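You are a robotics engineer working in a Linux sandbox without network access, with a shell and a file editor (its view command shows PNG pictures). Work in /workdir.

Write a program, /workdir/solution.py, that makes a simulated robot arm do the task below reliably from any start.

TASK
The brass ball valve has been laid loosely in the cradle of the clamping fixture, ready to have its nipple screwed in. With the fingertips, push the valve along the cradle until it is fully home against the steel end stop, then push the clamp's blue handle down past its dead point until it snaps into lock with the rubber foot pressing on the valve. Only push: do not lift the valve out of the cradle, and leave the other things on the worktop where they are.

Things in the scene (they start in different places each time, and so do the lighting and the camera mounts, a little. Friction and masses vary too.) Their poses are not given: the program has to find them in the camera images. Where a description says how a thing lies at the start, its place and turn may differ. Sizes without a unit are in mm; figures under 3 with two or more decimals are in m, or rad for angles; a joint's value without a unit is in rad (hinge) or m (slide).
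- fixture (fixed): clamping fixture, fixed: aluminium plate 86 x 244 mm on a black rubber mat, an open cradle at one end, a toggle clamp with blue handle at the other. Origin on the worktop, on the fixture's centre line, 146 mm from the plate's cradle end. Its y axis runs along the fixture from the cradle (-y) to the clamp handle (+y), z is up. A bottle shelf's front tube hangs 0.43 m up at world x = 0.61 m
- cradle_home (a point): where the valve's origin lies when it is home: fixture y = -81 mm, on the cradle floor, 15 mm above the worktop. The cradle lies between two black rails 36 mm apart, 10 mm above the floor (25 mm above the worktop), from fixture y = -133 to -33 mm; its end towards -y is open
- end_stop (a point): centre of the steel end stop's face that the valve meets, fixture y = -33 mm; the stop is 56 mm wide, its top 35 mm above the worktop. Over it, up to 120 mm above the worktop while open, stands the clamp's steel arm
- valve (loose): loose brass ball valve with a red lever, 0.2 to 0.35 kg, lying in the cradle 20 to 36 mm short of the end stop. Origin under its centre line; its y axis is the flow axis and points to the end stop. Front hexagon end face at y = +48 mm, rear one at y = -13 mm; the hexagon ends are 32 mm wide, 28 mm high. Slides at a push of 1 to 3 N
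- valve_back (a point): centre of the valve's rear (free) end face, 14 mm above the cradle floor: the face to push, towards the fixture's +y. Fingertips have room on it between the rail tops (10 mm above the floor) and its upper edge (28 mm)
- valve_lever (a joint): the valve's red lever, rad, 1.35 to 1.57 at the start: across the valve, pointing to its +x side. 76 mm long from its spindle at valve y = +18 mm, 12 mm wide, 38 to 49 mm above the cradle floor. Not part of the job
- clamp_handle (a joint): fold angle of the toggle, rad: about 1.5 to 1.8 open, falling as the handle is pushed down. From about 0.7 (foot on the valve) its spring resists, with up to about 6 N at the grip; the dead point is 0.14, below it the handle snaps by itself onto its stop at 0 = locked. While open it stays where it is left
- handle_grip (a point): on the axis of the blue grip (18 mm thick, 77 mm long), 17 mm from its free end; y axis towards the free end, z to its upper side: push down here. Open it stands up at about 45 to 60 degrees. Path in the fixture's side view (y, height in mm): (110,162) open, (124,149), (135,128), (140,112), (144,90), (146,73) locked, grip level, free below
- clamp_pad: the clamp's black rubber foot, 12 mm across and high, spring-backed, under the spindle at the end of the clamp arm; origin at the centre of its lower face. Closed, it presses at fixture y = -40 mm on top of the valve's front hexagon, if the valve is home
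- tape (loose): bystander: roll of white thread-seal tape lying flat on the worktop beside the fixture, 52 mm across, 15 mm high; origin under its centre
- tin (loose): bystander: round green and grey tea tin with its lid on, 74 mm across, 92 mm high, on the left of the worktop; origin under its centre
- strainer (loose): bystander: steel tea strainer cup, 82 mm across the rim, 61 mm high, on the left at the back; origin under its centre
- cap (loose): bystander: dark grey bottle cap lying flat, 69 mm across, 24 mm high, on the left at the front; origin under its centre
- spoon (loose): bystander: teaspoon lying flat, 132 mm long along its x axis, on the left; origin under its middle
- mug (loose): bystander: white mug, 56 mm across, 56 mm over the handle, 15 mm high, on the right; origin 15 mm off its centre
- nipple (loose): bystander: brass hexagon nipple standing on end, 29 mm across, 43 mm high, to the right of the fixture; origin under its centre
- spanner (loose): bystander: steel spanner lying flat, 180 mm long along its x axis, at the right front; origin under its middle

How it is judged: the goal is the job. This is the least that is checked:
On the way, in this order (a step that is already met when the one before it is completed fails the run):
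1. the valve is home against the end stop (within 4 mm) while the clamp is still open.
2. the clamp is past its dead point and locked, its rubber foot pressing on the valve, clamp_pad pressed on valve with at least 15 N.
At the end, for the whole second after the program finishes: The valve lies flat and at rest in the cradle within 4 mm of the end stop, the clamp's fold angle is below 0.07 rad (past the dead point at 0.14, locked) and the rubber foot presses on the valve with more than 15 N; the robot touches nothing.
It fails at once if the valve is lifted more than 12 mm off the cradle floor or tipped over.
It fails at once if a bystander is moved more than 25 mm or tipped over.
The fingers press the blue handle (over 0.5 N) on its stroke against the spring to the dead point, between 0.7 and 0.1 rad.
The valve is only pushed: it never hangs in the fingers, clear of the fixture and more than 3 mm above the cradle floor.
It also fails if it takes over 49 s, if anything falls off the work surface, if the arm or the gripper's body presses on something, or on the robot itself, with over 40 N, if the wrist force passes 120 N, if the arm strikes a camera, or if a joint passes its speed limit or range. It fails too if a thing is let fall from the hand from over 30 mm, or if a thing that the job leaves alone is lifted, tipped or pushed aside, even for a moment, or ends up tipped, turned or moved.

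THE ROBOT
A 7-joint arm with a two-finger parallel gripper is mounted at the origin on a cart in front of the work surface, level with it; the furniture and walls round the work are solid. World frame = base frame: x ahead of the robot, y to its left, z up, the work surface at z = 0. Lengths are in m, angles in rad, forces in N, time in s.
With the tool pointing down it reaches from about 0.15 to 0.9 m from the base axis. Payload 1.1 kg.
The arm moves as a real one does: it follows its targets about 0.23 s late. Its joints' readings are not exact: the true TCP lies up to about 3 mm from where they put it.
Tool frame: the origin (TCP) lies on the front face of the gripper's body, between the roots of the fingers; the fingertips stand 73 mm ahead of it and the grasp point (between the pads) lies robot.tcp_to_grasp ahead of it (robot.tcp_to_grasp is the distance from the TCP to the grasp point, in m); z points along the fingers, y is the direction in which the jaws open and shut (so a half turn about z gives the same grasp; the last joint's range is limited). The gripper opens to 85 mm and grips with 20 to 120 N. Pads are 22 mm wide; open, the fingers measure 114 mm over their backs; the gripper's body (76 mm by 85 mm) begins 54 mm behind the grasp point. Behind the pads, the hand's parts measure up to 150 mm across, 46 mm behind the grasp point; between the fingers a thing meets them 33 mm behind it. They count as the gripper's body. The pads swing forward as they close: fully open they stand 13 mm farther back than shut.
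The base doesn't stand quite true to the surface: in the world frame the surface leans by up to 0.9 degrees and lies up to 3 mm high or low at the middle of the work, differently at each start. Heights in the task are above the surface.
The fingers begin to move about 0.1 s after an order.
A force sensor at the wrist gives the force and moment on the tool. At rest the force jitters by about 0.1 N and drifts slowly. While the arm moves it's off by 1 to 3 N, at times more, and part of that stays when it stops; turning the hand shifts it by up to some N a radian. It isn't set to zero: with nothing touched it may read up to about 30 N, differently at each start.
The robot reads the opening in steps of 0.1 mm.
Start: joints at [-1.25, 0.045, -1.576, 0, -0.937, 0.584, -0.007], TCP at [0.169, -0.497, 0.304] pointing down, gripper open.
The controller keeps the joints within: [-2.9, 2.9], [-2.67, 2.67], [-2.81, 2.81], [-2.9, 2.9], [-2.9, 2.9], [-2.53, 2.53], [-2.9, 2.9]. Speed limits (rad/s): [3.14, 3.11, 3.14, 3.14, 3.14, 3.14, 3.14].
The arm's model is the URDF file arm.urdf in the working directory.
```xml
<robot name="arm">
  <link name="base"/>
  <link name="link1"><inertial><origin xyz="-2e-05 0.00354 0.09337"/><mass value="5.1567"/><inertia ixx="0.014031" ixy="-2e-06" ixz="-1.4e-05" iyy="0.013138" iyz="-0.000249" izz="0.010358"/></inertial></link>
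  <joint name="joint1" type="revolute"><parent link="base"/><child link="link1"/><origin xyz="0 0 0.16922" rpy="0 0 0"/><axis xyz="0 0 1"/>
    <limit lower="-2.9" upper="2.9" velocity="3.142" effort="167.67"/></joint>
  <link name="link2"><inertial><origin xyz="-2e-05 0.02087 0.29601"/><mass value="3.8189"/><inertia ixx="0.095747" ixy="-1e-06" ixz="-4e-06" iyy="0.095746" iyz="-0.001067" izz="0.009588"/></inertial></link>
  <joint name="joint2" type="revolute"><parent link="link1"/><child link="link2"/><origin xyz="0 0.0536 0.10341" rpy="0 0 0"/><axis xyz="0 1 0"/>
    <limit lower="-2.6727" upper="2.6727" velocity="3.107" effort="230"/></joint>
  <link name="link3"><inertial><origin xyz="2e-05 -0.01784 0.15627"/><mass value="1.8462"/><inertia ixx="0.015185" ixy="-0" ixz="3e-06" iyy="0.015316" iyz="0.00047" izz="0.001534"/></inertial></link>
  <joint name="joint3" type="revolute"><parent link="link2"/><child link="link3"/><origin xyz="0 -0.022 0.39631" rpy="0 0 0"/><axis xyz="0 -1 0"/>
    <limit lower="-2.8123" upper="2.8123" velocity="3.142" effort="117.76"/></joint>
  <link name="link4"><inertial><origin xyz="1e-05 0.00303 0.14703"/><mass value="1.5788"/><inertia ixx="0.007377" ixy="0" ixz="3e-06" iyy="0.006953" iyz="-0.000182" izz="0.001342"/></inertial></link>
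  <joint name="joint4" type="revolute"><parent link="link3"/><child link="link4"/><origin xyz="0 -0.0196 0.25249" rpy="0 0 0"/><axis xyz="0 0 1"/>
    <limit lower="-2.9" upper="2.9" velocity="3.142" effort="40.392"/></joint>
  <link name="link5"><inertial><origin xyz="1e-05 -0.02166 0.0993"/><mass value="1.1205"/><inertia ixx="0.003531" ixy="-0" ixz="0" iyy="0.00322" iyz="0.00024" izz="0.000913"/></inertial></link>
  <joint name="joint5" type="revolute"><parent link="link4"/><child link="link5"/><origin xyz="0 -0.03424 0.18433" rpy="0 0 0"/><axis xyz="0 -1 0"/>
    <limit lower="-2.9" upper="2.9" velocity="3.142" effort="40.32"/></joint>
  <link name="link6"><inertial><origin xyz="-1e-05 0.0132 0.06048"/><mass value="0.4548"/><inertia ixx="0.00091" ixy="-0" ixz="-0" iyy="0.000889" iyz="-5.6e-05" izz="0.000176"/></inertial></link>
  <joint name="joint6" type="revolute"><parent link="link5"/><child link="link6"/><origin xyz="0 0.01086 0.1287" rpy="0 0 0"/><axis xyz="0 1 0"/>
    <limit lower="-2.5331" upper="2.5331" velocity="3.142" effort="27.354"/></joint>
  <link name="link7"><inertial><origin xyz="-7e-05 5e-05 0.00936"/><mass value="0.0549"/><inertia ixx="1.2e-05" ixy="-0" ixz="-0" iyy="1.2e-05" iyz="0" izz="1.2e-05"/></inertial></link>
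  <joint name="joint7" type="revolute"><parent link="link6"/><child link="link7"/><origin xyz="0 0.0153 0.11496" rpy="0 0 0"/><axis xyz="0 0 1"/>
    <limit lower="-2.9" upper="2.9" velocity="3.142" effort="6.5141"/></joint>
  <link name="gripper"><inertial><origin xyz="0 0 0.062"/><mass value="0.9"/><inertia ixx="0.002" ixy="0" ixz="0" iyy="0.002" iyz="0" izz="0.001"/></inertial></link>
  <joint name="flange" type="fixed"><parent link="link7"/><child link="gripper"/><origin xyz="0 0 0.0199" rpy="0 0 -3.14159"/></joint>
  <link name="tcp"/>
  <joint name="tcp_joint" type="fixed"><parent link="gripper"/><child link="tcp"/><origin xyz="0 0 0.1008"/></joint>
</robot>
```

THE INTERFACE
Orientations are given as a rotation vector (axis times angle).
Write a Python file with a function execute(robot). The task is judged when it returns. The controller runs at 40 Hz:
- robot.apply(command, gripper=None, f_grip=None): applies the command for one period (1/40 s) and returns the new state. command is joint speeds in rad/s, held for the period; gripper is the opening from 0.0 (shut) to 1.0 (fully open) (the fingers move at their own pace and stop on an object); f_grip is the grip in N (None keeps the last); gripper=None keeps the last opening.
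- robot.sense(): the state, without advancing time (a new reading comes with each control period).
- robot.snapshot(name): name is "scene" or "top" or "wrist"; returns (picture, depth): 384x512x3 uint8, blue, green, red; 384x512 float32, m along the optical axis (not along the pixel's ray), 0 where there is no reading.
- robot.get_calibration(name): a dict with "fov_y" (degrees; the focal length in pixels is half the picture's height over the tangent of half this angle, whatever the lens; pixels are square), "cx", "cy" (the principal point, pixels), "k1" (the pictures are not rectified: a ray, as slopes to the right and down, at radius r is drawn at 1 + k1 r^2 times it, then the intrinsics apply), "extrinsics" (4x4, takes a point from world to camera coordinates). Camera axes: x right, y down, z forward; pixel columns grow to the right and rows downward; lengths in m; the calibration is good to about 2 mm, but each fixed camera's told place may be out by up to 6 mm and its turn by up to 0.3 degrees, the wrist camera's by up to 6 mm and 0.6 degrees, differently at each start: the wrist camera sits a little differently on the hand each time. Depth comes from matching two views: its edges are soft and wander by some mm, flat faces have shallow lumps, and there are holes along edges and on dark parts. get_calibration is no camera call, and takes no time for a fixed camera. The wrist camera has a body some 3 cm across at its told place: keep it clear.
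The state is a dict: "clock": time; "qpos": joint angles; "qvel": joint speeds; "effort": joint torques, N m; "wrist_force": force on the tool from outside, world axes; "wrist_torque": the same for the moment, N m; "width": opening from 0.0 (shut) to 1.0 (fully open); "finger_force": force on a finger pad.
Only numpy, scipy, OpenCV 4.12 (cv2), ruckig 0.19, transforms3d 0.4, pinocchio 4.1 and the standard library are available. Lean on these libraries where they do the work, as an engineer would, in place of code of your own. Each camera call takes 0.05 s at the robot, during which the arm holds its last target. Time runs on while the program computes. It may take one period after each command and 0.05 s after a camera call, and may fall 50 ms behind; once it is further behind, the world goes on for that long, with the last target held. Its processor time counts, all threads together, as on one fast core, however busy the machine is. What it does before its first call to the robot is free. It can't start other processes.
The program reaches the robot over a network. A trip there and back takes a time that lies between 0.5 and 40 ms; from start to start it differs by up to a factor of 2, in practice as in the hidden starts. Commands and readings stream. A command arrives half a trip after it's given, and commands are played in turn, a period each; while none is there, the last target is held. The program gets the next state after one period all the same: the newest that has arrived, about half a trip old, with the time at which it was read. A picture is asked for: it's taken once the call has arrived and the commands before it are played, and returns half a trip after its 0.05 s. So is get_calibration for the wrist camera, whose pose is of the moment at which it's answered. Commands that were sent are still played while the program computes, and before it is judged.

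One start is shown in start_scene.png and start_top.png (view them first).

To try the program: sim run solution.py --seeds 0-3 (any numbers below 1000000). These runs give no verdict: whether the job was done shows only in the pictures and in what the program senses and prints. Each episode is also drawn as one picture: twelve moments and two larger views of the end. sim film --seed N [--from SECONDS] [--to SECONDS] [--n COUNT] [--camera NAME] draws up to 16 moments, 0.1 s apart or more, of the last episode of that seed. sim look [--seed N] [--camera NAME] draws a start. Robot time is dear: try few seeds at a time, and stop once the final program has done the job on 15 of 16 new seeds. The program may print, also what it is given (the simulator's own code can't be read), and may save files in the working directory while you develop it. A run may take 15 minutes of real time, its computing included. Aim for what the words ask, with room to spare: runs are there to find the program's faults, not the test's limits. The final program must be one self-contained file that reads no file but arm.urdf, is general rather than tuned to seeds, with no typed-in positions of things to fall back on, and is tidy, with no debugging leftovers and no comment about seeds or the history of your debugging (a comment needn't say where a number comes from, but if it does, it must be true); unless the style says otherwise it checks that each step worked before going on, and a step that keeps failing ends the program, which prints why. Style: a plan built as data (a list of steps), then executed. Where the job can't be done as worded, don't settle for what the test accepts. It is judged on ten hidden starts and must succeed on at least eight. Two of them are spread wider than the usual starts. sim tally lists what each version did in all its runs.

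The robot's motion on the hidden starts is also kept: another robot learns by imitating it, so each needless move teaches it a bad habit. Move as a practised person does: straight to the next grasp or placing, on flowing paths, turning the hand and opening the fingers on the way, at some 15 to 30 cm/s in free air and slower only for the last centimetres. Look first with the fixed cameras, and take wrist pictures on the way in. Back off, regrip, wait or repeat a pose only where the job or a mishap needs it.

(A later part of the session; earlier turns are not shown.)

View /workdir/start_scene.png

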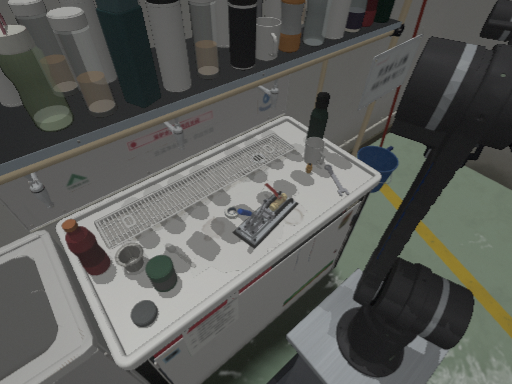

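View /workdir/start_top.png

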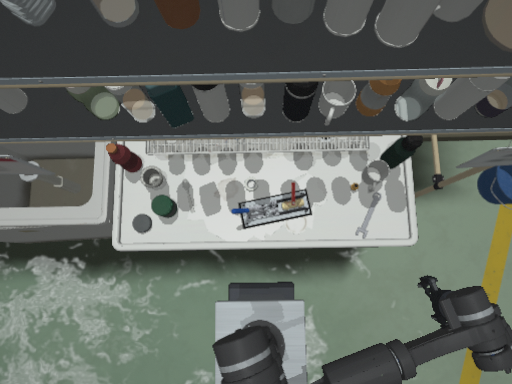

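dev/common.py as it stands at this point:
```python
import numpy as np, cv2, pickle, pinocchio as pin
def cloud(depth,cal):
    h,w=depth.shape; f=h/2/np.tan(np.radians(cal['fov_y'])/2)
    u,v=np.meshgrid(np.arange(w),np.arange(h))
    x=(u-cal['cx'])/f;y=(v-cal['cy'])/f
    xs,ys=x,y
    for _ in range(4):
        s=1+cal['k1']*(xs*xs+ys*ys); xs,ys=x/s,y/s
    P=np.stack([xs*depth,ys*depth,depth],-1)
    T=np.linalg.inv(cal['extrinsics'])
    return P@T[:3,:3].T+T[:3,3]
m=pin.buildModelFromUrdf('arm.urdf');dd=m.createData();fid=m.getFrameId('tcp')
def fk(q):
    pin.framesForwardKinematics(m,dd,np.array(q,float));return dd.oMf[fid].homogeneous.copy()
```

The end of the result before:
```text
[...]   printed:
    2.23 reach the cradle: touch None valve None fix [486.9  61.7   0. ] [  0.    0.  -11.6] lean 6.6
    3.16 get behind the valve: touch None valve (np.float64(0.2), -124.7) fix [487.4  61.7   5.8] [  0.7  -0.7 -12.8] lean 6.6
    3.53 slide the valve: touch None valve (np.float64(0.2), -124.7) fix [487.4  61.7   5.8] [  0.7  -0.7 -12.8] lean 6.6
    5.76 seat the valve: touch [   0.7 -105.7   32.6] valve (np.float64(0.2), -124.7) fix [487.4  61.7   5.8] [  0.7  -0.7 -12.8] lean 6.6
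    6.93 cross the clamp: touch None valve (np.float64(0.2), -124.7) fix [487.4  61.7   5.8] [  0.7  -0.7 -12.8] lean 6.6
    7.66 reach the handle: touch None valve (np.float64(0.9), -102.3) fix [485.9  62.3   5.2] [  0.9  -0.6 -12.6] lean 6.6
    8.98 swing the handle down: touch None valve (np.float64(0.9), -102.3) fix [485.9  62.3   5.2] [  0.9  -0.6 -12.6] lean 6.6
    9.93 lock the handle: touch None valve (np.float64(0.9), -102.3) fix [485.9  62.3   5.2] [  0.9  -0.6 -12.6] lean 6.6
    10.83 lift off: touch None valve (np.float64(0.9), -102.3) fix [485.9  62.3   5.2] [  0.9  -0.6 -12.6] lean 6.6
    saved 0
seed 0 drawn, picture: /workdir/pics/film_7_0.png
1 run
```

```bash
cd /workdir; cat > dev/plot.py <<'E'
from common import *
import sys
np.set_printoptions(precision=1,suppress=True,linewidth=200)
D=pickle.load(open(f'data/r{sys.argv[1]}.pkl','rb'));t0,t1=float(sys.argv[2]),float(sys.argv[3]);n=int(sys.argv[4])
for s in D['log'][::n]:
    if t0<=s['clock']<=t1:
        F=np.linalg.inv(s['fix']);a=(F@fk(s['qpos'])@[0,0,.073,1])[:3];c=(F@np.r_[s['cmd'],1])[:3]
        print(f"{s['clock']:.2f} {s['step'][:12]:12}",c*1000,a*1000,F[:3,:3]@(s['wrist_force']-s['zero']),round(s['width'],2))
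im=[p[1][0] for p in D['pics']]
im+= [im[0]*0]*(-len(im)%4)
cv2.imwrite('pics/b.png',np.vstack([np.hstack(im[i:i+4]) for i in range(0,len(im),4)]))
E
python dev/plot.py 0 2 12 2
```

View /workdir/pics/film_7_0.png

View /workdir/pics/b.png

```text
2.03 reach the cr [  -1.1 -195.1  146.4] [ -12.2 -245.3  175.3] [3.6 0.4 0.7] 1.0
2.08 reach the cr [  -0.4 -187.8  140.2] [  -8.7 -232.5  169.9] [ 2.3 -0.5  0.4] 1.0
2.13 reach the cr [  -0.1 -182.3  134.6] [  -6.  -220.6  164. ] [2.1 0.1 0.9] 1.0
2.18 reach the cr [  -0.  -178.2  129.7] [  -3.9 -210.   157.9] [ 1.5  0.1 -0.2] 1.0
2.23 reach the cr [  -0. -175.  125.] [  -2.6 -200.8  151.9] [2.2 0.5 0.4] 1.0
2.33 get behind t [   4.3 -170.6  116.6] [   3.6 -185.2  137.4] [ 2.5  1.4 -0.2] 1.0
2.38 get behind t [   4.1 -167.6  111.5] [   3.9 -180.7  132.8] [ 1.9 -0.6 -0.6] 1.0
2.43 get behind t [   3.8 -164.7  106.2] [   4.4 -177.4  128.5] [ 2.5 -0.2 -0.3] 0.94
2.48 get behind t [   3.4 -162.   100.9] [   4.9 -174.5  124.1] [ 2.2 -0.9 -0. ] 0.86
2.53 get behind t [   3.  -159.5   95.4] [   5.  -171.6  119.2] [ 0.8 -1.1  0.7] 0.78
2.58 get behind t [   2.6 -157.3   89.9] [   4.9 -168.8  114. ] [ 2.4 -0.4  0.4] 0.69
2.63 get behind t [   2.2 -155.3   84.2] [   4.6 -166.   108.6] [ 2.4 -0.6  0.2] 0.6
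2.68 get behind t [   1.8 -153.5   78.5] [   4.2 -163.4  103.1] [ 2.2 -0.5 -0.5] 0.51
2.73 get behind t [   1.4 -152.1   72.7] [   3.8 -161.    97.5] [ 2.7  0.2 -0.9] 0.42
2.78 get behind t [   1.  -150.8   66.8] [   3.4 -158.9   91.8] [ 3.4 -0.  -1.2] 0.33
2.83 get behind t [   0.8 -149.9   60.9] [   3.  -157.1   86.1] [2.5 0.2 0.2] 0.24
2.88 get behind t [   0.6 -149.    55. ] [   2.6 -155.5   80.4] [ 2.8 -1.1  0.3] 0.14
2.93 get behind t [   0.4 -148.2   49.1] [   2.3 -154.2   74.6] [2.6 0.1 0.3] 0.07
2.98 get behind t [   0.3 -147.2   43.2] [   2.  -153.    68.8] [ 2.5 -1.   0.5] 0.07
3.03 get behind t [   0.2 -145.9   38. ] [   1.8 -152.    62.9] [ 3.1 -1.   1.1] 0.07
3.08 get behind t [   0.2 -144.3   34.3] [   1.6 -150.9   57.1] [2.8 0.4 0.6] 0.07
3.13 get behind t [   0.2 -142.5   32.5] [   1.3 -149.5   51.4] [ 2.2 -0.7 -0.1] 0.07
3.18 slide the va [   0.2 -140.6   31.8] [   0.9 -148.    46.1] [-0.1 -0.4 -0.9] 0.07
3.23 slide the va [   0.2 -138.7   31.2] [   0.6 -146.5   41.8] [ 0.3 -0.4 -1. ] 0.07
3.28 slide the va [   0.1 -136.7   30.9] [   0.4 -144.8   38.5] [-0.1 -0.1 -0.5] 0.07
3.33 slide the va [   0.1 -134.7   30.8] [   0.4 -142.9   36.1] [ 0.1 -0.2 -0.8] 0.07
3.38 slide the va [   0.1 -132.8   30.9] [   0.6 -140.9   34.6] [-0.2 -0.2 -0.7] 0.07
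3.43 slide the va [   0.1 -130.8   31.2] [   0.7 -138.8   33.6] [-0.3  0.   0. ] 0.07
3.48 slide the va [   0.  -129.1   31.7] [   0.9 -136.6   33.1] [-0.4  0.6 -0.2] 0.07
3.53 slide the va [   0.  -128.2   31.9] [   0.9 -134.4   32.8] [ 0.2  0.5 -0.8] 0.07
3.58 seat the val [   0.  -127.6   31.9] [   0.9 -132.4   32.6] [-0.1 -0.1 -0.2] 0.07
3.63 seat the val [   0.  -127.1   31.9] [   0.8 -130.5   32.6] [-0.5 -0.2 -1.1] 0.07
3.68 seat the val [   0.  -126.5   31.9] [   0.7 -129.2   32.5] [-0.1  0.3 -0.2] 0.07
3.73 seat the val [   0.  -125.9   31.9] [   0.6 -128.4   32.5] [-0.1  0.2 -0.5] 0.07
3.78 seat the val [   0.  -125.3   31.9] [   0.5 -127.8   32.5] [-0.  -0.4 -0.2] 0.07
3.83 seat the val [   0.  -124.7   31.9] [   0.4 -127.2   32.4] [ 0.1 -0.9  0.6] 0.07
3.88 seat the val [   0.  -124.1   31.9] [   0.4 -126.7   32.3] [ 0.1 -0.9  0.4] 0.07
3.93 seat the val [   0.  -123.5   31.9] [   0.3 -126.2   32.3] [-0.5 -0.6 -0. ] 0.07
3.98 seat the val [   0.  -122.9   31.9] [   0.2 -125.6   32.2] [-0.3 -0.7  0.8] 0.07
4.03 seat the val [   0.  -122.3   31.9] [   0.1 -125.    32.1] [-0.5 -0.4  0.9] 0.07
4.08 seat the val [   0.  -121.7   31.9] [   0.  -124.4   32. ] [-0.1 -0.8  0.6] 0.07
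4.13 seat the val [   0.  -121.1   31.9] [   0.  -123.8   32. ] [ 0.3 -1.3  0.8] 0.07
4.18 seat the val [   0.  -120.5   31.9] [  -0.  -123.2   31.9] [ 0.1 -0.9  0.4] 0.07
4.23 seat the val [   0.  -119.9   31.9] [  -0.1 -122.6   31.8] [ 0.3 -0.8  0.6] 0.07
4.28 seat the val [   0.  -119.3   31.9] [  -0.2 -122.    31.8] [ 0.2 -0.6  0.3] 0.07
4.33 seat the val [   0.  -118.7   31.9] [  -0.3 -121.4   31.7] [-0.2 -0.7  0.5] 0.07
4.38 seat the val [   0.  -118.1   31.9] [  -0.4 -120.8   31.6] [-0.3 -0.8  0.2] 0.07
4.43 seat the val [   0.  -117.5   32. ] [  -0.5 -120.2   31.6] [-0.3 -0.5  0.4] 0.07
4.48 seat the val [   0.  -116.9   32. ] [  -0.5 -119.6   31.5] [-0.3 -0.5  0.1] 0.07
4.53 seat the val [   0.  -116.3   32. ] [  -0.4 -118.9   31.6] [-0.2 -0.2 -0.9] 0.07
4.58 seat the val [   0.  -115.7   32. ] [  -0.3 -118.3   31.7] [ 0.  -0.4 -0.8] 0.07
4.63 seat the val [   0.  -115.1   32. ] [  -0.1 -117.6   31.8] [-0.2 -0.2 -0.6] 0.07
4.68 seat the val [   0.  -114.5   32. ] [   0.2 -117.    32. ] [-0.6 -1.  -0.2] 0.07
4.73 seat the val [   0.  -113.9   32. ] [   0.4 -116.4   32.1] [-0.  -0.6 -0.4] 0.07
4.78 seat the val [   0.  -113.3   32. ] [   0.5 -115.8   32.3] [-0.4 -0.6 -0.9] 0.07
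4.83 seat the val [   0.  -112.7   32. ] [   0.6 -115.2   32.4] [-0.2 -0.5 -0.7] 0.07
4.88 seat the val [   0.  -112.1   32. ] [   0.7 -114.6   32.4] [-0.2 -0.6 -0.6] 0.07
4.93 seat the val [   0.  -111.5   32. ] [   0.9 -114.    32.5] [-0.1  0.1 -0.7] 0.07
4.98 seat the val [   0.  -110.9   32. ] [   1.  -113.4   32.5] [-0.  -0.3 -0.8] 0.07
5.03 seat the val [   0.  -110.3   32. ] [   1.  -112.8   32.6] [-0.1 -0.5 -0.9] 0.07
5.08 seat the val [   0.  -109.7   32. ] [   0.9 -112.2   32.6] [-0.1 -0.5 -0.8] 0.07
5.13 seat the val [   0.  -109.1   32. ] [   0.9 -111.6   32.6] [-0.5 -0.8 -0.9] 0.07
5.18 seat the val [   0.  -108.5   32. ] [   0.8 -111.    32.6] [-0.1 -0.8 -0.8] 0.07
5.23 seat the val [   0.  -107.9   32. ] [   0.8 -110.4   32.6] [ 0.  -0.8 -0.4] 0.07
5.28 seat the val [   0.  -107.3   32. ] [   0.8 -109.8   32.6] [ 0.2 -0.6 -0.7] 0.07
5.33 seat the val [   0.  -106.7   32. ] [   0.7 -109.2   32.6] [-0.1 -0.5 -0.8] 0.07
5.38 seat the val [   0.  -106.1   32. ] [   0.7 -108.6   32.6] [-0.  -0.1 -0.5] 0.07
5.43 seat the val [   0.  -105.5   32. ] [   0.7 -108.    32.6] [-0.1 -0.4 -0.8] 0.07
5.48 seat the val [   0.  -104.9   32. ] [   0.7 -107.4   32.6] [-0.1 -0.6 -0.6] 0.07
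5.53 seat the val [   0.  -104.3   32. ] [   0.7 -106.8   32.6] [ 0.1 -0.7 -0.8] 0.07
5.58 seat the val [   0.  -103.7   32. ] [   0.7 -106.2   32.6] [-0.2 -0.5 -0.5] 0.07
5.63 seat the val [   0.  -103.1   32. ] [   0.7 -105.7   32.6] [ 0.  -4.1 -0.4] 0.07
5.68 seat the val [   0.  -102.5   32. ] [   0.7 -105.7   32.6] [ 0.3 -4.  -0.3] 0.07
5.73 seat the val [   0.  -101.9   32. ] [   0.7 -105.7   32.6] [ 0.5 -7.3  0.5] 0.07
5.78 cross the cl [   0.  -101.6   32. ] [   0.7 -105.6   32.6] [ 0.3 -9.2  0.3] 0.07
5.83 cross the cl [   0.  -102.    32.1] [   0.7 -105.6   32.6] [  0.3 -10.7   0.4] 0.07
5.88 cross the cl [   0.  -103.5   32.6] [   0.7 -105.6   32.7] [  0.3 -11.8   0.8] 0.07
5.93 cross the cl [   0.  -106.2   34.3] [   0.7 -105.6   32.7] [  0.3 -11.1   0.3] 0.07
5.98 cross the cl [   0.  -109.4   38.1] [   0.7 -105.6   32.7] [  0.3 -11.2   0.2] 0.07
6.03 cross the cl [   0.  -112.1   44.2] [   0.7 -105.7   32.8] [ 0.5 -4.9 -1. ] 0.07
6.08 cross the cl [   0.  -113.9   52.5] [   0.8 -106.    33.2] [ 0.   0.8 -1.2] 0.07
6.13 cross the cl [   0.  -114.6   62.6] [   0.5 -106.8   35.3] [-0.4  0.  -1.1] 0.07
6.18 cross the cl [   0.  -114.3   74.3] [  -0.2 -108.4   39.3] [-0.4 -0.1 -0.3] 0.07
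6.23 cross the cl [   0.  -112.9   86.6] [  -0.4 -110.2   45.6] [-1.  -0.8 -0.7] 0.07
6.28 cross the cl [   0.  -110.8   98.9] [  -0.1 -111.6   53.9] [-1.5 -0.7 -0.6] 0.07
6.33 cross the cl [  -0.  -108.   111.1] [   0.5 -112.1   63.8] [-0.8 -1.2  0.3] 0.07
6.38 cross the cl [   0.  -104.6  123.1] [   1.1 -111.9   74.7] [-0.2 -0.3 -0.3] 0.07
6.43 cross the cl [  -0.  -100.2  134.8] [   1.8 -111.5   86.3] [-0.8 -0.7 -0.9] 0.07
6.48 cross the cl [  0.  -94.6 146. ] [   2.2 -110.    98.1] [-0.9 -1.2 -0.2] 0.07
6.53 cross the cl [ -0.  -87.7 156.4] [   2.4 -107.3  109.8] [-1.1 -1.8  0.2] 0.07
6.58 cross the cl [ -0.  -79.6 165.9] [   2.4 -103.3  121.3] [-0.8 -1.4 -0.2] 0.07
6.63 cross the cl [ -0.  -70.2 174.2] [  2.4 -98.1 132.5] [-0.3 -0.4 -0.1] 0.07
6.68 cross the cl [ -0.  -60.  181.3] [  2.3 -91.9 143.3] [ 1.7 -0.2  0.7] 0.07
6.73 cross the cl [ -0.  -49.  187.2] [  2.3 -85.  153.4] [-0.3 -1.1  0.6] 0.07
6.78 cross the cl [ -0.  -38.2 191.8] [  2.4 -77.3 162.7] [-0.5 -1.1 -0.1] 0.07
6.83 cross the cl [ -0.  -28.4 195.2] [  2.4 -68.6 171. ] [ 0.6 -0.8  0.8] 0.07
6.88 cross the cl [  0.  -20.  197.6] [  2.4 -59.2 178.3] [0.8 0.  1.8] 0.07
6.93 cross the cl [ -0.  -12.4 199.5] [  2.4 -49.5 184.8] [-0.1  0.3  1.1] 0.07
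7.03 reach the ha [  1.4  -4.5 201.7] [  3.7 -30.9 196.4] [ 0.9 -0.3  0.8] 0.07
7.08 reach the ha [  1.3   3.8 203.2] [  3.6 -23.6 199.9] [0.2 0.5 0.6] 0.07
7.13 reach the ha [  1.2  12.7 204.4] [  3.2 -17.  202.3] [-0.8  0.2  1. ] 0.07
7.18 reach the ha [  1.1  21.7 204.9] [  2.9 -10.3 204.3] [-0.7  0.4  0.6] 0.07
7.23 reach the ha [  0.9  30.7 204.6] [  2.6  -3.1 205.9] [-0.2  1.  -0.3] 0.07
7.28 reach the ha [  0.6  39.6 203.3] [  2.2   4.6 207.3] [ 0.3 -0.2 -0.2] 0.07
7.33 reach the ha [  0.4  48.2 200.7] [  1.6  12.5 208.1] [ 0.4 -0.3 -0.1] 0.07
7.38 reach the ha [  0.2  56.4 197.1] [  0.9  20.7 208.3] [-0.2  0.   0.5] 0.07
7.43 reach the ha [  0.   64.1 192.6] [  0.7  29.3 207.8] [-0.4  0.6  0.3] 0.07
7.48 reach the ha [ -0.2  70.9 187.5] [  0.6  37.8 206.5] [-0.1  0.8  0.2] 0.07
7.53 reach the ha [ -0.4  76.1 182.5] [  0.3  46.  204.2] [0.1 0.9 0.1] 0.07
7.58 reach the ha [ -0.7  79.7 178.3] [ -0.4  53.7 201. ] [ 0.9  0.6 -0.4] 0.07
7.63 reach the ha [ -0.9  82.4 174.8] [ -1.1  60.5 197.1] [-0.8  0.3 -0.1] 0.07
7.68 swing the ha [ -1.1  84.7 171.5] [ -1.   66.6 192.5] [-1.1 -0.5  0.1] 0.07
7.73 swing the ha [ -1.2  87.6 168.8] [ -0.5  71.9 188.2] [-0.5  0.6  0. ] 0.07
7.78 swing the ha [ -1.1  91.  166.6] [  0.1  76.5 184.4] [ 0.3  0.5 -0.6] 0.07
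7.83 swing the ha [ -1.1  94.3 164.5] [  0.6  80.5 180.9] [0.1 0.1 0.2] 0.07
7.88 swing the ha [ -1.   97.5 162.1] [  0.9  84.1 177.7] [ 0.1 -0.1  0.9] 0.07
7.93 swing the ha [ -1.  100.6 159.5] [  0.9  87.4 174.4] [-0.1  0.7  0.4] 0.07
7.98 swing the ha [ -1.  103.5 156.8] [  0.6  90.6 171.1] [-0.6 -1.  -0. ] 0.07
8.03 swing the ha [ -1.  106.2 153.8] [  0.4  93.8 168. ] [ 0.  -0.9 -0.3] 0.07
8.08 swing the ha [ -1.  108.8 150.8] [  0.2  96.8 164.9] [ 0.1 -0.2  1.1] 0.07
8.13 swing the ha [ -1.  111.2 147.6] [  0.1  99.8 161.9] [-0.2 -1.1  0.7] 0.07
8.18 swing the ha [ -1.  113.4 144.3] [  0.1 102.7 158.9] [-0.2 -0.2  1.2] 0.07
8.23 swing the ha [ -1.  115.6 140.9] [ -0.  105.5 155.8] [-0.1 -0.4  1.4] 0.07
8.28 swing the ha [ -1.  117.6 137.4] [ -0.2 108.  152.5] [ 0.3 -0.2  0.4] 0.07
8.33 swing the ha [ -1.  119.5 133.9] [ -0.2 110.5 149.2] [ 0.5 -1.6  1.2] 0.07
8.38 swing the ha [ -1.  121.2 130.3] [ -0.3 112.8 145.9] [-0.5 -0.6  1.1] 0.07
8.43 swing the ha [ -1.  122.8 126.6] [ -0.4 114.9 142.4] [-0.4 -1.1  0.6] 0.07
8.48 swing the ha [ -1.  124.2 122.9] [ -0.4 116.9 138.9] [-0.  -0.7  1. ] 0.07
8.53 swing the ha [ -1.  125.5 119.1] [ -0.5 118.8 135.4] [-0.1  0.2 -0. ] 0.07
8.58 swing the ha [ -1.  126.8 115.3] [ -0.5 120.5 131.7] [-0.  -0.4 -0.4] 0.07
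8.63 swing the ha [ -1.  127.9 111.5] [ -0.6 122.1 128. ] [ 0.3 -1.6 -0.6] 0.07
8.68 swing the ha [ -1.  129.1 107.7] [ -0.6 123.6 124.3] [-0.  -1.1 -0.4] 0.07
8.73 swing the ha [ -1.  130.3 103.8] [ -0.6 124.9 120.6] [ 0.7 -0.4  0.6] 0.07
8.78 swing the ha [ -1.  131.5 100. ] [ -0.6 126.3 116.8] [ 0.9 -0.6  0.7] 0.07
8.83 swing the ha [ -1.  132.7  96.3] [ -0.6 127.5 113.1] [-0.8 -1.3  1.8] 0.07
8.88 swing the ha [ -1.  133.8  93.2] [ -0.5 128.7 109.5] [-1.1 -1.9  3. ] 0.07
8.93 swing the ha [ -1.  134.5  91.2] [ -0.6 129.8 105.9] [-2.3 -2.7  4.1] 0.07
8.98 swing the ha [ -1.  134.9  90.2] [ -0.6 130.8 102.3] [-1.2 -3.3  4.4] 0.07
9.03 lock the han [ -1.  134.9  89.5] [ -0.7 131.7  98.9] [-0.6 -3.9  4. ] 0.07
9.08 lock the han [ -1.  134.9  88.8] [ -0.8 132.5  96.1] [-1.1 -4.1  2.5] 0.07
9.13 lock the han [ -1.  134.9  88.1] [ -0.9 133.1  93.9] [-0.2 -3.2  1.9] 0.07
9.18 lock the han [ -1.  134.9  87.3] [ -0.8 133.7  92.3] [-0.6 -2.5  1.5] 0.07
9.23 lock the han [ -1.  134.9  86.6] [ -0.7 134.3  91.1] [-1.  -1.8  0.8] 0.07
9.28 lock the han [ -1.  134.9  85.8] [ -0.6 134.7  90.1] [-0.6 -1.4  1. ] 0.07
9.33 lock the han [ -1.  134.9  85.1] [ -0.4 135.1  89.3] [-0.3 -0.8  0.4] 0.07
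9.38 lock the han [ -1.  134.9  84.3] [ -0.2 135.4  88.6] [-0.1 -0.4  0.2] 0.07
9.43 lock the han [ -1.  135.   83.6] [ -0.1 135.6  87.8] [ 0.1 -0.5  0.2] 0.07
9.48 lock the han [ -1.  135.   82.8] [ -0.  135.7  87.1] [ 0.2 -0.6  0.1] 0.07
9.53 lock the han [ -1.  135.   82.1] [ -0.1 135.6  86.3] [ 0.5 -0.6 -0.4] 0.07
9.58 lock the han [ -1.  135.   81.3] [ -0.2 135.6  85.4] [ 0.1 -0.6  0. ] 0.07
9.63 lock the han [ -1.  135.   80.6] [ -0.3 135.5  84.6] [ 0.4 -0.5  0.1] 0.07
9.68 lock the han [ -1.  135.   79.8] [ -0.4 135.5  83.8] [ 0.3 -0.8  0.1] 0.07
9.73 lock the han [ -1.  135.   79.1] [ -0.4 135.5  83. ] [ 0.1 -0.7 -0.2] 0.07
9.78 lock the han [ -1.  135.   78.3] [ -0.5 135.5  82.3] [ 0.  -0.8 -0.1] 0.07
9.83 lock the han [ -1.  135.   77.6] [ -0.5 135.5  81.5] [ 0.1 -0.6  0.3] 0.07
9.88 lock the han [ -1.  135.   77.1] [ -0.5 135.5  80.7] [ 0.  -0.9 -0. ] 0.07
9.93 lock the han [ -1. 135.  77.] [ -0.6 135.5  80. ] [-0.4 -0.5  0. ] 0.07
9.98 lift off     [ -1.  135.   77.1] [ -0.5 135.6  79.4] [-0.6 -1.   3.5] 0.07
10.03 lift off     [ -1. 135.  78.] [ -0.5 135.6  79.2] [-1.  -1.1  5.2] 0.07
10.08 lift off     [ -1.  135.   80.3] [ -0.4 135.6  79.1] [-1.5 -0.9  6. ] 0.07
10.13 lift off     [ -1.  135.1  84.4] [ -0.4 135.6  79.1] [-1.4 -1.3  6.1] 0.07
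10.18 lift off     [ -1.  135.3  90.3] [ -0.4 135.6  79.1] [-1.5 -1.1  6. ] 0.07
10.23 lift off     [ -1.  135.8  97.8] [ -0.4 135.6  79.1] [-1.5 -1.1  6. ] 0.07
10.28 lift off     [ -0.9 136.6 106.9] [ -0.6 135.5  79.7] [0.4 0.5 0.7] 0.07
10.33 lift off     [ -0.8 137.8 116.7] [ -2.  134.5  82.1] [ 0.4 -0.7 -1.6] 0.07
10.38 lift off     [ -0.7 139.4 126.5] [ -2.9 134.   87.2] [-0.6 -0.9 -1.6] 0.07
10.43 lift off     [ -0.6 141.2 136.3] [ -2.5 134.7  94.9] [ 0.3 -0.4 -0.8] 0.07
10.48 lift off     [ -0.5 143.3 145.7] [ -1.4 136.2 104.2] [ 0.8 -0.7 -0. ] 0.07
10.53 lift off     [ -0.3 145.3 153.8] [ -0.4 137.9 114.3] [ 0.8 -0.8  0.5] 0.07
10.58 lift off     [ -0.2 147.1 160.3] [  0.5 139.8 124.4] [ 0.1 -0.8  0.8] 0.07
10.63 lift off     [ -0.1 148.5 165.1] [  1.1 141.7 134.1] [ 1.5 -1.7  0.4] 0.07
10.68 lift off     [ -0.  149.4 168.1] [  1.5 143.6 142.8] [ 0.9 -0.5  1.8] 0.07
10.73 lift off     [ -0.  149.9 169.6] [  1.7 145.3 150.4] [ 0.6 -1.   0.4] 0.07
10.78 lift off     [ -0. 150. 170.] [  1.8 146.8 156.5] [-0.7 -1.4  0.7] 0.07
10.83 lift off     [  0. 150. 170.] [  1.8 147.9 161.2] [-0.2 -0.8  0.2] 0.07
10.88 lift off     [  0. 150. 170.] [  1.6 148.7 164.4] [ 0.  -0.5  0.9] 0.07
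10.93 lift off     [  0. 150. 170.] [  1.2 149.2 166.5] [ 0.3 -0.8 -0.3] 0.07
10.98 lift off     [  0. 150. 170.] [  0.8 149.5 167.7] [ 0.4 -0.4 -0.1] 0.07
11.03 lift off     [  0. 150. 170.] [  0.6 149.6 168.4] [ 0.2 -0.7 -0. ] 0.07
11.08 lift off     [  0. 150. 170.] [  0.4 149.6 168.9] [ 0.1 -0.8 -0.6] 0.07
```

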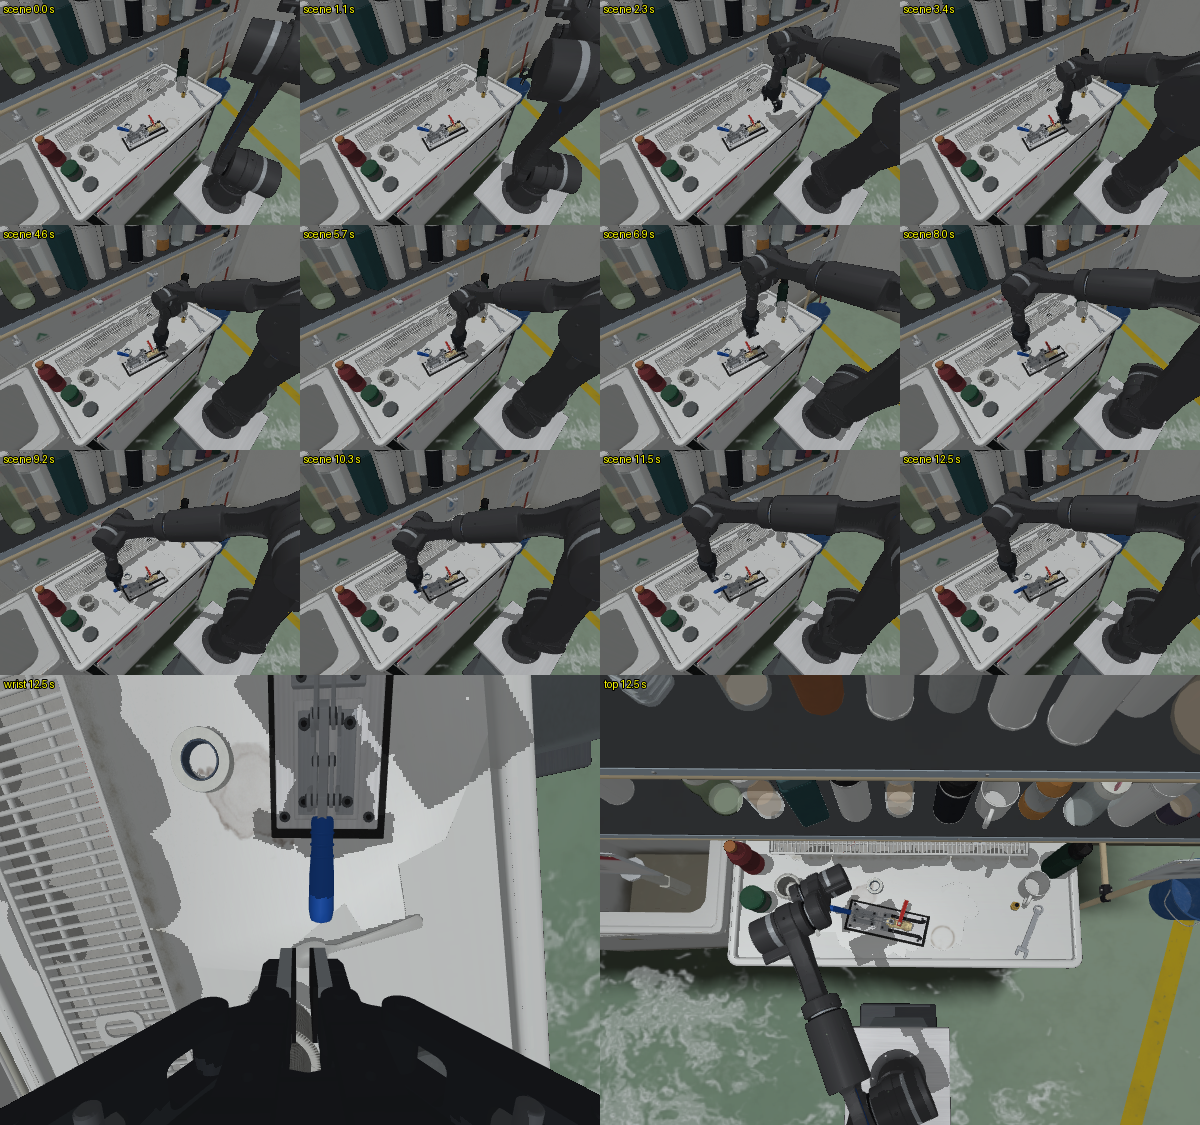

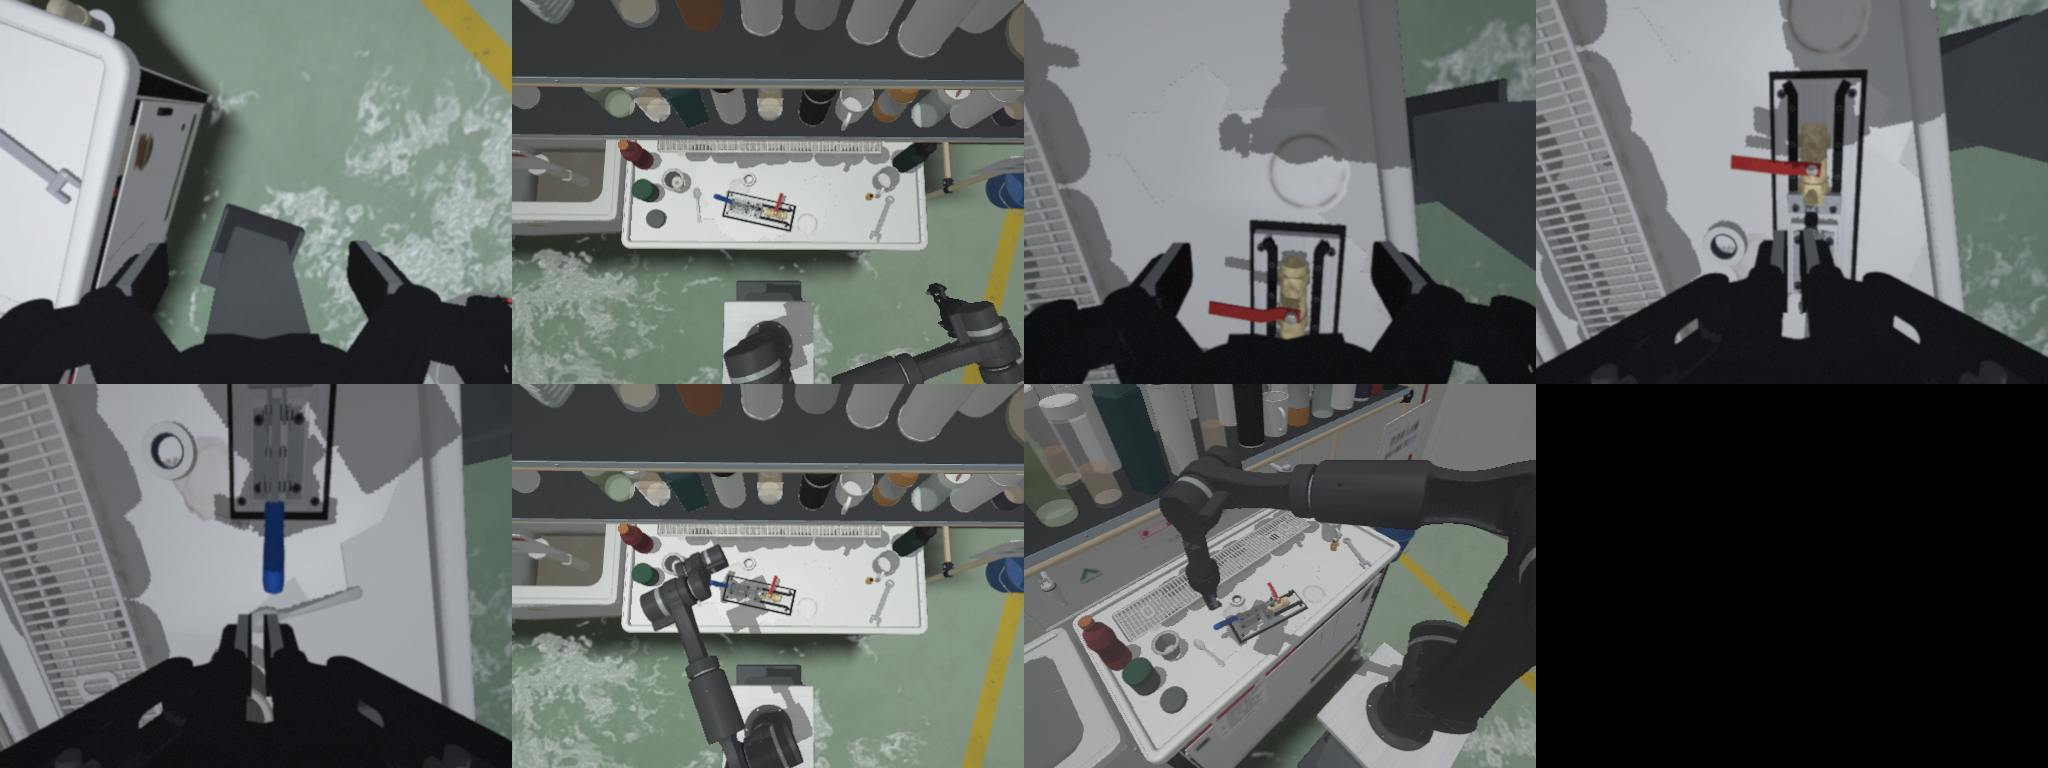

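```bash
cd /workdir; cat > dev/v7.py <<'E'
from common import *
np.set_printoptions(precision=3,suppress=True,linewidth=200)
D=pickle.load(open('data/r0.pkl','rb'));q=D['log'][-1]['qpos'];fk(q);print(q)
P=np.vstack([cloud(p[1][1],D['cal'][p[0]])[p[1][1]>0] for p in D['pics'][-2:]])
M=dd.oMi[6];print(M.translation)
p=P[(np.linalg.norm(P-M.translation,axis=1)<.2)&(P[:,0]<.6)]
T=dd.oMi[5];l=(p-M.translation)@T.rotation
I=np.zeros((800,1600,3),'u1')
for g in range(0,1600,100): cv2.line(I,(g,0),(g,800),(0,60,0));cv2.line(I,(0,g),(1600,g),(0,60,0))
I[(400-l[:,2]*1990).astype(int),(400+l[:,1]*1990).astype(int)]=255
I[(400-l[:,2]*1990).astype(int),(1200+l[:,0]*1990).astype(int)]=255
cv2.imwrite('pics/a.png',cv2.dilate(I,np.ones((2,2))))
n,(im,dep),s=D['pics'][-3];F=np.linalg.inv(D['log'][-1]['fix'])
Tt=fk(s['qpos']);Tt[:3,3]+=Tt[:3,2]*.073
cal=dict(D['cal']['wrist'],extrinsics=np.linalg.inv(F@Tt@D['mount']));W=cloud(dep,cal);h=cv2.cvtColor(im,cv2.COLOR_BGR2HSV)
b=W[(abs(h[...,0]-110.)<14)&(h[...,1]>90)&(dep>0)]
for y in np.arange(.08,.17,.01):
    c=b[(b[:,1]>y)&(b[:,1]<y+.01)]
    if len(c):print(round(y,2),len(c),np.percentile(c[:,0],[3,97])*1000,np.percentile(c[:,2],[50,90])*1000)
for i in range(3,27):
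    h=cv2.cvtColor(cv2.imread(f'pics/look_{i}.png')[170:240,165:350],cv2.COLOR_BGR2HSV).reshape(-1,3).astype(int)
    o=[]
    for hue,sp,sa in ((0,8,100),(110,14,90)):
        k=(abs((h[:,0]-hue+90)%180-90)<=sp)&(h[:,1]>=sa)&(h[:,2]>=30);o+=[k.sum(),np.median(h[k,1:],0)]
    print(*o,end=' | ')
E
python dev/v7.py
```

View /workdir/pics/a.png

```text
[ 0.419  0.062 -1.685 -0.066 -0.847  0.437  2.225]
[0.484 0.196 0.484]
0.08 58 [-8.104  5.598] [75.839 78.815]
0.09 257 [-8.595  5.239] [77.483 78.989]
0.1 248 [-9.19   8.903] [77.266 78.726]
0.11 235 [-9.051  4.808] [77.578 79.011]
0.12 273 [-26.066   5.323] [ 78.582 261.557]
0.13 1116 [-61.743  43.762] [244.792 260.375]
0.14 551 [-51.13   33.274] [226.775 250.043]
0.15 324 [-46.638  28.374] [ 79.164 238.094]
0.16 17 [-9.771  2.493] [74.089 77.102]
52 [132.5 172.5] 66 [129. 145.] | 58 [164.  130.5] 74 [185.  112.5] | 59 [158. 173.] 71 [191. 133.] | 49 [132. 161.] 74 [133. 133.] | 66 [164. 169.] 76 [187. 140.] | 58 [131. 186.] 69 [136. 153.] | 62 [157.5 174. ] 69 [191. 142.] | 57 [140. 146.] 61 [117. 111.] | 59 [166. 156.] 72 [185.  122.5] | 59 [152. 161.] 63 [136. 124.] | 62 [161. 141.] 86 [188.  143.5] | 49 [135. 166.] 60 [119.  136.5] | 61 [160. 189.] 73 [189. 143.] | 58 [162. 141.] 70 [184.  99.] | 57 [130. 182.] 70 [157.5 127. ] | 54 [115. 164.] 65 [111. 128.] | 49 [138. 161.] 68 [144. 122.] | 58 [171. 152.] 72 [190.  128.5] | 60 [154.  163.5] 81 [191. 129.] | 64 [160.5 162.5] 70 [187. 123.] | 52 [154.5 145. ] 66 [153.5 133.5] | 60 [160.5 176. ] 74 [188. 139.] | 59 [161. 167.] 73 [191. 128.] | 54 [161. 159.] 77 [192. 146.] |
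```

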